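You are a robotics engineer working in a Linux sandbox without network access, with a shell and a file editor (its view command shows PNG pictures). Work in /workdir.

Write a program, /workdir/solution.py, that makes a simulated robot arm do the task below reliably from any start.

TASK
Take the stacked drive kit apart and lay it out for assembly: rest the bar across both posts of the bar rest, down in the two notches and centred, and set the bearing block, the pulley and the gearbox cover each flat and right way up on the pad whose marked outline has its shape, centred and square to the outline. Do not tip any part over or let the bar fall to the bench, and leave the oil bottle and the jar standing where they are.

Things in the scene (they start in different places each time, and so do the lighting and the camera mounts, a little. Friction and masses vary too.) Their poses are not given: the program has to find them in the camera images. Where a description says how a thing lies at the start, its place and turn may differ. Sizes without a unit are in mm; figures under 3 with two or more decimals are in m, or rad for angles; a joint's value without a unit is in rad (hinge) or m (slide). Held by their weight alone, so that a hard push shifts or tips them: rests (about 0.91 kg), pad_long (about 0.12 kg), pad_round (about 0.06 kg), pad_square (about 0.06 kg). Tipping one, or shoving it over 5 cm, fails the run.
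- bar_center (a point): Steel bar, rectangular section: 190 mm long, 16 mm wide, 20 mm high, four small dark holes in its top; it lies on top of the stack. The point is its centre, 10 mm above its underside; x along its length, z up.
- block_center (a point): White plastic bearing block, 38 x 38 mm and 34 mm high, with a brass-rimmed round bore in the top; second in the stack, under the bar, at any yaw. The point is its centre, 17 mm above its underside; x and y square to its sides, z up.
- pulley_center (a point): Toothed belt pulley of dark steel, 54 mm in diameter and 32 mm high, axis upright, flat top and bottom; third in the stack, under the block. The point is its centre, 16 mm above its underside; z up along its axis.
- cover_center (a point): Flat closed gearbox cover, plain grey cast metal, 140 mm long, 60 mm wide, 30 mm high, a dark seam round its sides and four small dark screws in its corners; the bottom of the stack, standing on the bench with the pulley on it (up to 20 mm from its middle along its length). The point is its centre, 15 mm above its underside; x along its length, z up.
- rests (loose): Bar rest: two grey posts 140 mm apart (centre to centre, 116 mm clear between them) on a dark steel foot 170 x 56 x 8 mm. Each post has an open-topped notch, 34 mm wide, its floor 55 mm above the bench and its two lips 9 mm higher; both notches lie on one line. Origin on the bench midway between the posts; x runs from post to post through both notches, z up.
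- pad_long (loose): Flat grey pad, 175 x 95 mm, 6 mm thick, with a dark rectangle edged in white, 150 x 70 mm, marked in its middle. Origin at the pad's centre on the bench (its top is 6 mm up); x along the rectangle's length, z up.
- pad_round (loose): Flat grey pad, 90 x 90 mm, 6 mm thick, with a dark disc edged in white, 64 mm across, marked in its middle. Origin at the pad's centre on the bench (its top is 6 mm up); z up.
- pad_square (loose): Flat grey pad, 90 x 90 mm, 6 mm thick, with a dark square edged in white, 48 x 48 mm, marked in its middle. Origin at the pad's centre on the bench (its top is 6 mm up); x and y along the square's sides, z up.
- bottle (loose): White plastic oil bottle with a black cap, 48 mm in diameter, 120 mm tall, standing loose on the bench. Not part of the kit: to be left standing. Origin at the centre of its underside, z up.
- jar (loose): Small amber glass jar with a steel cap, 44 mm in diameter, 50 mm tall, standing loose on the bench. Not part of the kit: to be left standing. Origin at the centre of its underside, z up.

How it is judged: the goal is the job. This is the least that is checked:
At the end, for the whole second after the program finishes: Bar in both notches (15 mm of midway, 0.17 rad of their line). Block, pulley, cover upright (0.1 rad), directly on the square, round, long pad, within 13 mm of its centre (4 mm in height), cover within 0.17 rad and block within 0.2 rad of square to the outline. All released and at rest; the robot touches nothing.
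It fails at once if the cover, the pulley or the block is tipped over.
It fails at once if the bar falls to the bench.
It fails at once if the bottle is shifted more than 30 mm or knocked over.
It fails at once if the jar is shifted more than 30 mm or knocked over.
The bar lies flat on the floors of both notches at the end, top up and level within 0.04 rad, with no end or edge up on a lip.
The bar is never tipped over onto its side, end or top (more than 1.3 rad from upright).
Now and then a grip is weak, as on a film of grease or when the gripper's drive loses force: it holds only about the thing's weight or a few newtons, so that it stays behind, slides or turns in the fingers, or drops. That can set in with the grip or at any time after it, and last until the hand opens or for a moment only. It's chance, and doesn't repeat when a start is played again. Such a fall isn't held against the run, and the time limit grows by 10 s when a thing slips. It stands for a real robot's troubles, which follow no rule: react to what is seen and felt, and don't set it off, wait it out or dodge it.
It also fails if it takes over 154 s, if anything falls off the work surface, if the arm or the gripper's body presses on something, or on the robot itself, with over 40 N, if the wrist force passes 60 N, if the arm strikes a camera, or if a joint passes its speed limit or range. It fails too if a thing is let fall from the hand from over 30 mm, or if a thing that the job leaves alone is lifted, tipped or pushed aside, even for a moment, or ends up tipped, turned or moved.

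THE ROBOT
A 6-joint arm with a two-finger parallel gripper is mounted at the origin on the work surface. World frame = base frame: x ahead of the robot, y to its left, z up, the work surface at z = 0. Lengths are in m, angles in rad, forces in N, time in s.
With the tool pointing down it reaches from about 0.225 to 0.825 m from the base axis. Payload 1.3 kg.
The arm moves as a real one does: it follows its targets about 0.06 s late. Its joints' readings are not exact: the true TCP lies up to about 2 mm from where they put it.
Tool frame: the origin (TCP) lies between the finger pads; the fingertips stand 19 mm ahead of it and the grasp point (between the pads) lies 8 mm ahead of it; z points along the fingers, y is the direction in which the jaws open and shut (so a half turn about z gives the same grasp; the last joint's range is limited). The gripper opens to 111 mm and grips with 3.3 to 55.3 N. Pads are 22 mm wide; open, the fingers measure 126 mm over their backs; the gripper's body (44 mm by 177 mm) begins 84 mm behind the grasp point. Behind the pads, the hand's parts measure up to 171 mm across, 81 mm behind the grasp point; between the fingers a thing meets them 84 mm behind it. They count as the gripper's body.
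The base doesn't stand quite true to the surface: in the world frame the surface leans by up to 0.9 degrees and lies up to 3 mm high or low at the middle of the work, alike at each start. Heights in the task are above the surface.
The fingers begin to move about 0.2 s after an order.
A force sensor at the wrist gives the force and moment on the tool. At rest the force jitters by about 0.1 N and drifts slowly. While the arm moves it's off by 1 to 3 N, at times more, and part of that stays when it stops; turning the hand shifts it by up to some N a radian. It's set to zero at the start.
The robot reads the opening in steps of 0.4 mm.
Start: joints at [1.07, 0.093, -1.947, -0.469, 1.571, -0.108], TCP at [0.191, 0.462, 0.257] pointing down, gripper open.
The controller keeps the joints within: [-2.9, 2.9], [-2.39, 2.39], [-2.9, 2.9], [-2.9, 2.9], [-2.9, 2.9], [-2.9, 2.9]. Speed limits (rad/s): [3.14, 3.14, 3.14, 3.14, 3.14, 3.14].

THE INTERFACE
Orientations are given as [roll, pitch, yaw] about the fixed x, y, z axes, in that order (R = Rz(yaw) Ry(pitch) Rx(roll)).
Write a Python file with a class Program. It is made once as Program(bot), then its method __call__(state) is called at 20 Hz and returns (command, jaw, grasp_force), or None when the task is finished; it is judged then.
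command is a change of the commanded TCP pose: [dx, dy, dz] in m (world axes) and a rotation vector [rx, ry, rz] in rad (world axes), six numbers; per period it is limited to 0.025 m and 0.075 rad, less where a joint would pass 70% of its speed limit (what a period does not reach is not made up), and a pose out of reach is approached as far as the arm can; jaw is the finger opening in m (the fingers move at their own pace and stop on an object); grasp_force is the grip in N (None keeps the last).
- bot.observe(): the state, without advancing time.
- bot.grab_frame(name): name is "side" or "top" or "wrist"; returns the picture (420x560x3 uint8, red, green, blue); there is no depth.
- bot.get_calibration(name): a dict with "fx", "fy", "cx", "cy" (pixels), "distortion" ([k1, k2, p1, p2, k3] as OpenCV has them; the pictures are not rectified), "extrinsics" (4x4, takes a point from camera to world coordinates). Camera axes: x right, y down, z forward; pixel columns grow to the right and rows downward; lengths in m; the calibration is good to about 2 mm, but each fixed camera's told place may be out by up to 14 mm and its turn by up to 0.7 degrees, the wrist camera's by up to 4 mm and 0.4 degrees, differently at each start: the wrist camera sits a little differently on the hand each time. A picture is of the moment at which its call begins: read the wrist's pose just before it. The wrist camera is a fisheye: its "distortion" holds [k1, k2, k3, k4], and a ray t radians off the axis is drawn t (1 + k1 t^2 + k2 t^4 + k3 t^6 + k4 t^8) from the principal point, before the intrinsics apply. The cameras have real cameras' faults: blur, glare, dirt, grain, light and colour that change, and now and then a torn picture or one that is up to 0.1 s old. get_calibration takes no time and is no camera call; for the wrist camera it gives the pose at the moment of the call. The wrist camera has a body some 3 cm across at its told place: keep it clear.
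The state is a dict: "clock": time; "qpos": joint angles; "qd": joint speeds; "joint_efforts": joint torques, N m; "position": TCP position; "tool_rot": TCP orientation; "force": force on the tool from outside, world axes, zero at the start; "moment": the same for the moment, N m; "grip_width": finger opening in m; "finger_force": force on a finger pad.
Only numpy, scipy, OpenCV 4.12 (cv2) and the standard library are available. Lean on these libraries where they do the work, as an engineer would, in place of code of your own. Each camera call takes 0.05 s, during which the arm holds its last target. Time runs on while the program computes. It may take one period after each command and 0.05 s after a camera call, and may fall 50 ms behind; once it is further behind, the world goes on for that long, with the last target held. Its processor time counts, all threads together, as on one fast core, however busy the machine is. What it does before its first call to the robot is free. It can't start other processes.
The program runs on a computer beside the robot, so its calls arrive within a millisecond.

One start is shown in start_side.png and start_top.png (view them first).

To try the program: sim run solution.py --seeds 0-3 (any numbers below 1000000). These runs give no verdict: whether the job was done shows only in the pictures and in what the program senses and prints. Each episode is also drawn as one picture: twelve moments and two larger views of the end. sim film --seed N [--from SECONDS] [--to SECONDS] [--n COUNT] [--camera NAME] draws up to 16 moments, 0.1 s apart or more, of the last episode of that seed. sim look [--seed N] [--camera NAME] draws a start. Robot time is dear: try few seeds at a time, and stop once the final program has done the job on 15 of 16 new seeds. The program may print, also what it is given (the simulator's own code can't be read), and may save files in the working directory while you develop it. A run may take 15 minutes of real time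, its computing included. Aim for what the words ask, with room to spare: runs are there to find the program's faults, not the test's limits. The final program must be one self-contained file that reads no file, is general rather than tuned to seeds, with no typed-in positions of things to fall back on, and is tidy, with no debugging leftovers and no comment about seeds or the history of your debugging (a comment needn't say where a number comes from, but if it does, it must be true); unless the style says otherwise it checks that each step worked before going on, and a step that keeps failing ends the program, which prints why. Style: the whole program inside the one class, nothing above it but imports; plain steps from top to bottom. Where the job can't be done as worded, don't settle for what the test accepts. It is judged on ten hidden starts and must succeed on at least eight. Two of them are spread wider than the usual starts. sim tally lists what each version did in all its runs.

View /workdir/start_side.png

View /workdir/start_top.png

```bash
cd /workdir; ls -la; sim --help; sim run --help; sim look --help; sim film --help; nproc; python3 -c "import cv2,scipy,numpy;print(cv2.__version__,scipy.__version__,numpy.__version__)"; python3 -c "import matplotlib"
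```

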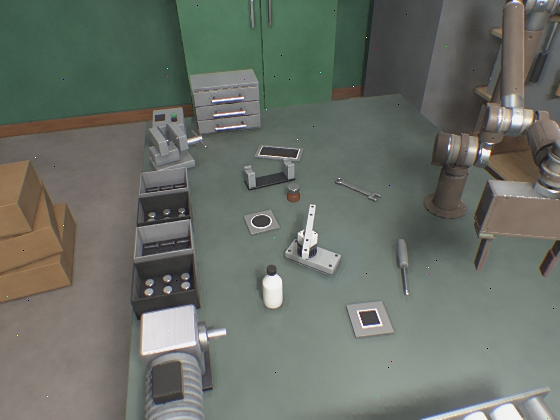

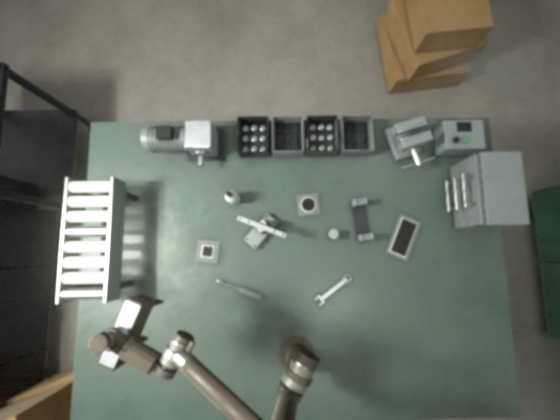

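```text
total 568
drwxr-xr-x  3 agent agent   4096 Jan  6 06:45 .
drwxr-xr-x 23 root  root    4096 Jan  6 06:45 ..
drwxr-xr-x  2 agent agent   4096 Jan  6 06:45 pics
-rw-r--r--  1 agent agent 297019 Jan  1  1970 start_side.png
-rw-r--r--  1 agent agent 268190 Jan  1  1970 start_top.png
usage: sim [-h] {run,look,film,tally} ...

positional arguments:
  {run,look,film,tally}

options:
  -h, --help            show this help message and exit
usage: sim run [-h] [--seeds SEEDS] [--film] program

positional arguments:
  program

options:
  -h, --help     show this help message and exit
  --seeds SEEDS
  --film
usage: sim look [-h] [--seed SEED] [--camera CAMERA]

options:
  -h, --help       show this help message and exit
  --seed SEED
  --camera CAMERA
usage: sim film [-h] [--seed SEED] [--from START] [--to STOP] [--n N]
                [--camera CAMERA]

options:
  -h, --help       show this help message and exit
  --seed SEED
  --from START
  --to STOP
  --n N
  --camera CAMERA
4
4.12.0 1.16.1 2.3.5
Traceback (most recent call last):
  File "<string>", line 1, in <module>
    import matplotlib
ModuleNotFoundError: No module named 'matplotlib'
```

```bash
cd /workdir; for s in 1 2 3 4 5 6; do sim look --seed $s --camera top; done; sim look --seed 1 --camera wrist; sim look --seed 1; ls -la pics; sim tally
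```

```text
picture: /workdir/pics/look_1.png
picture: /workdir/pics/look_2.png
picture: /workdir/pics/look_3.png
picture: /workdir/pics/look_4.png
picture: /workdir/pics/look_5.png
picture: /workdir/pics/look_6.png
picture: /workdir/pics/look_7.png
picture: /workdir/pics/look_8.png
total 2200
drwxr-xr-x 2 agent agent   4096 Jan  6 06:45 .
drwxr-xr-x 3 agent agent   4096 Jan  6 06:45 ..
-rw-r--r-- 1 agent agent 261203 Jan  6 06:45 look_1.png
-rw-r--r-- 1 agent agent 287246 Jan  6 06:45 look_2.png
-rw-r--r-- 1 agent agent 271646 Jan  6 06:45 look_3.png
-rw-r--r-- 1 agent agent 266692 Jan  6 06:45 look_4.png
-rw-r--r-- 1 agent agent 261222 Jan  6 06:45 look_5.png
-rw-r--r-- 1 agent agent 289405 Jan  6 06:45 look_6.png
-rw-r--r-- 1 agent agent 272206 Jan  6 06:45 look_7.png
-rw-r--r-- 1 agent agent 319212 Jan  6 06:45 look_8.png
no runs yet
```

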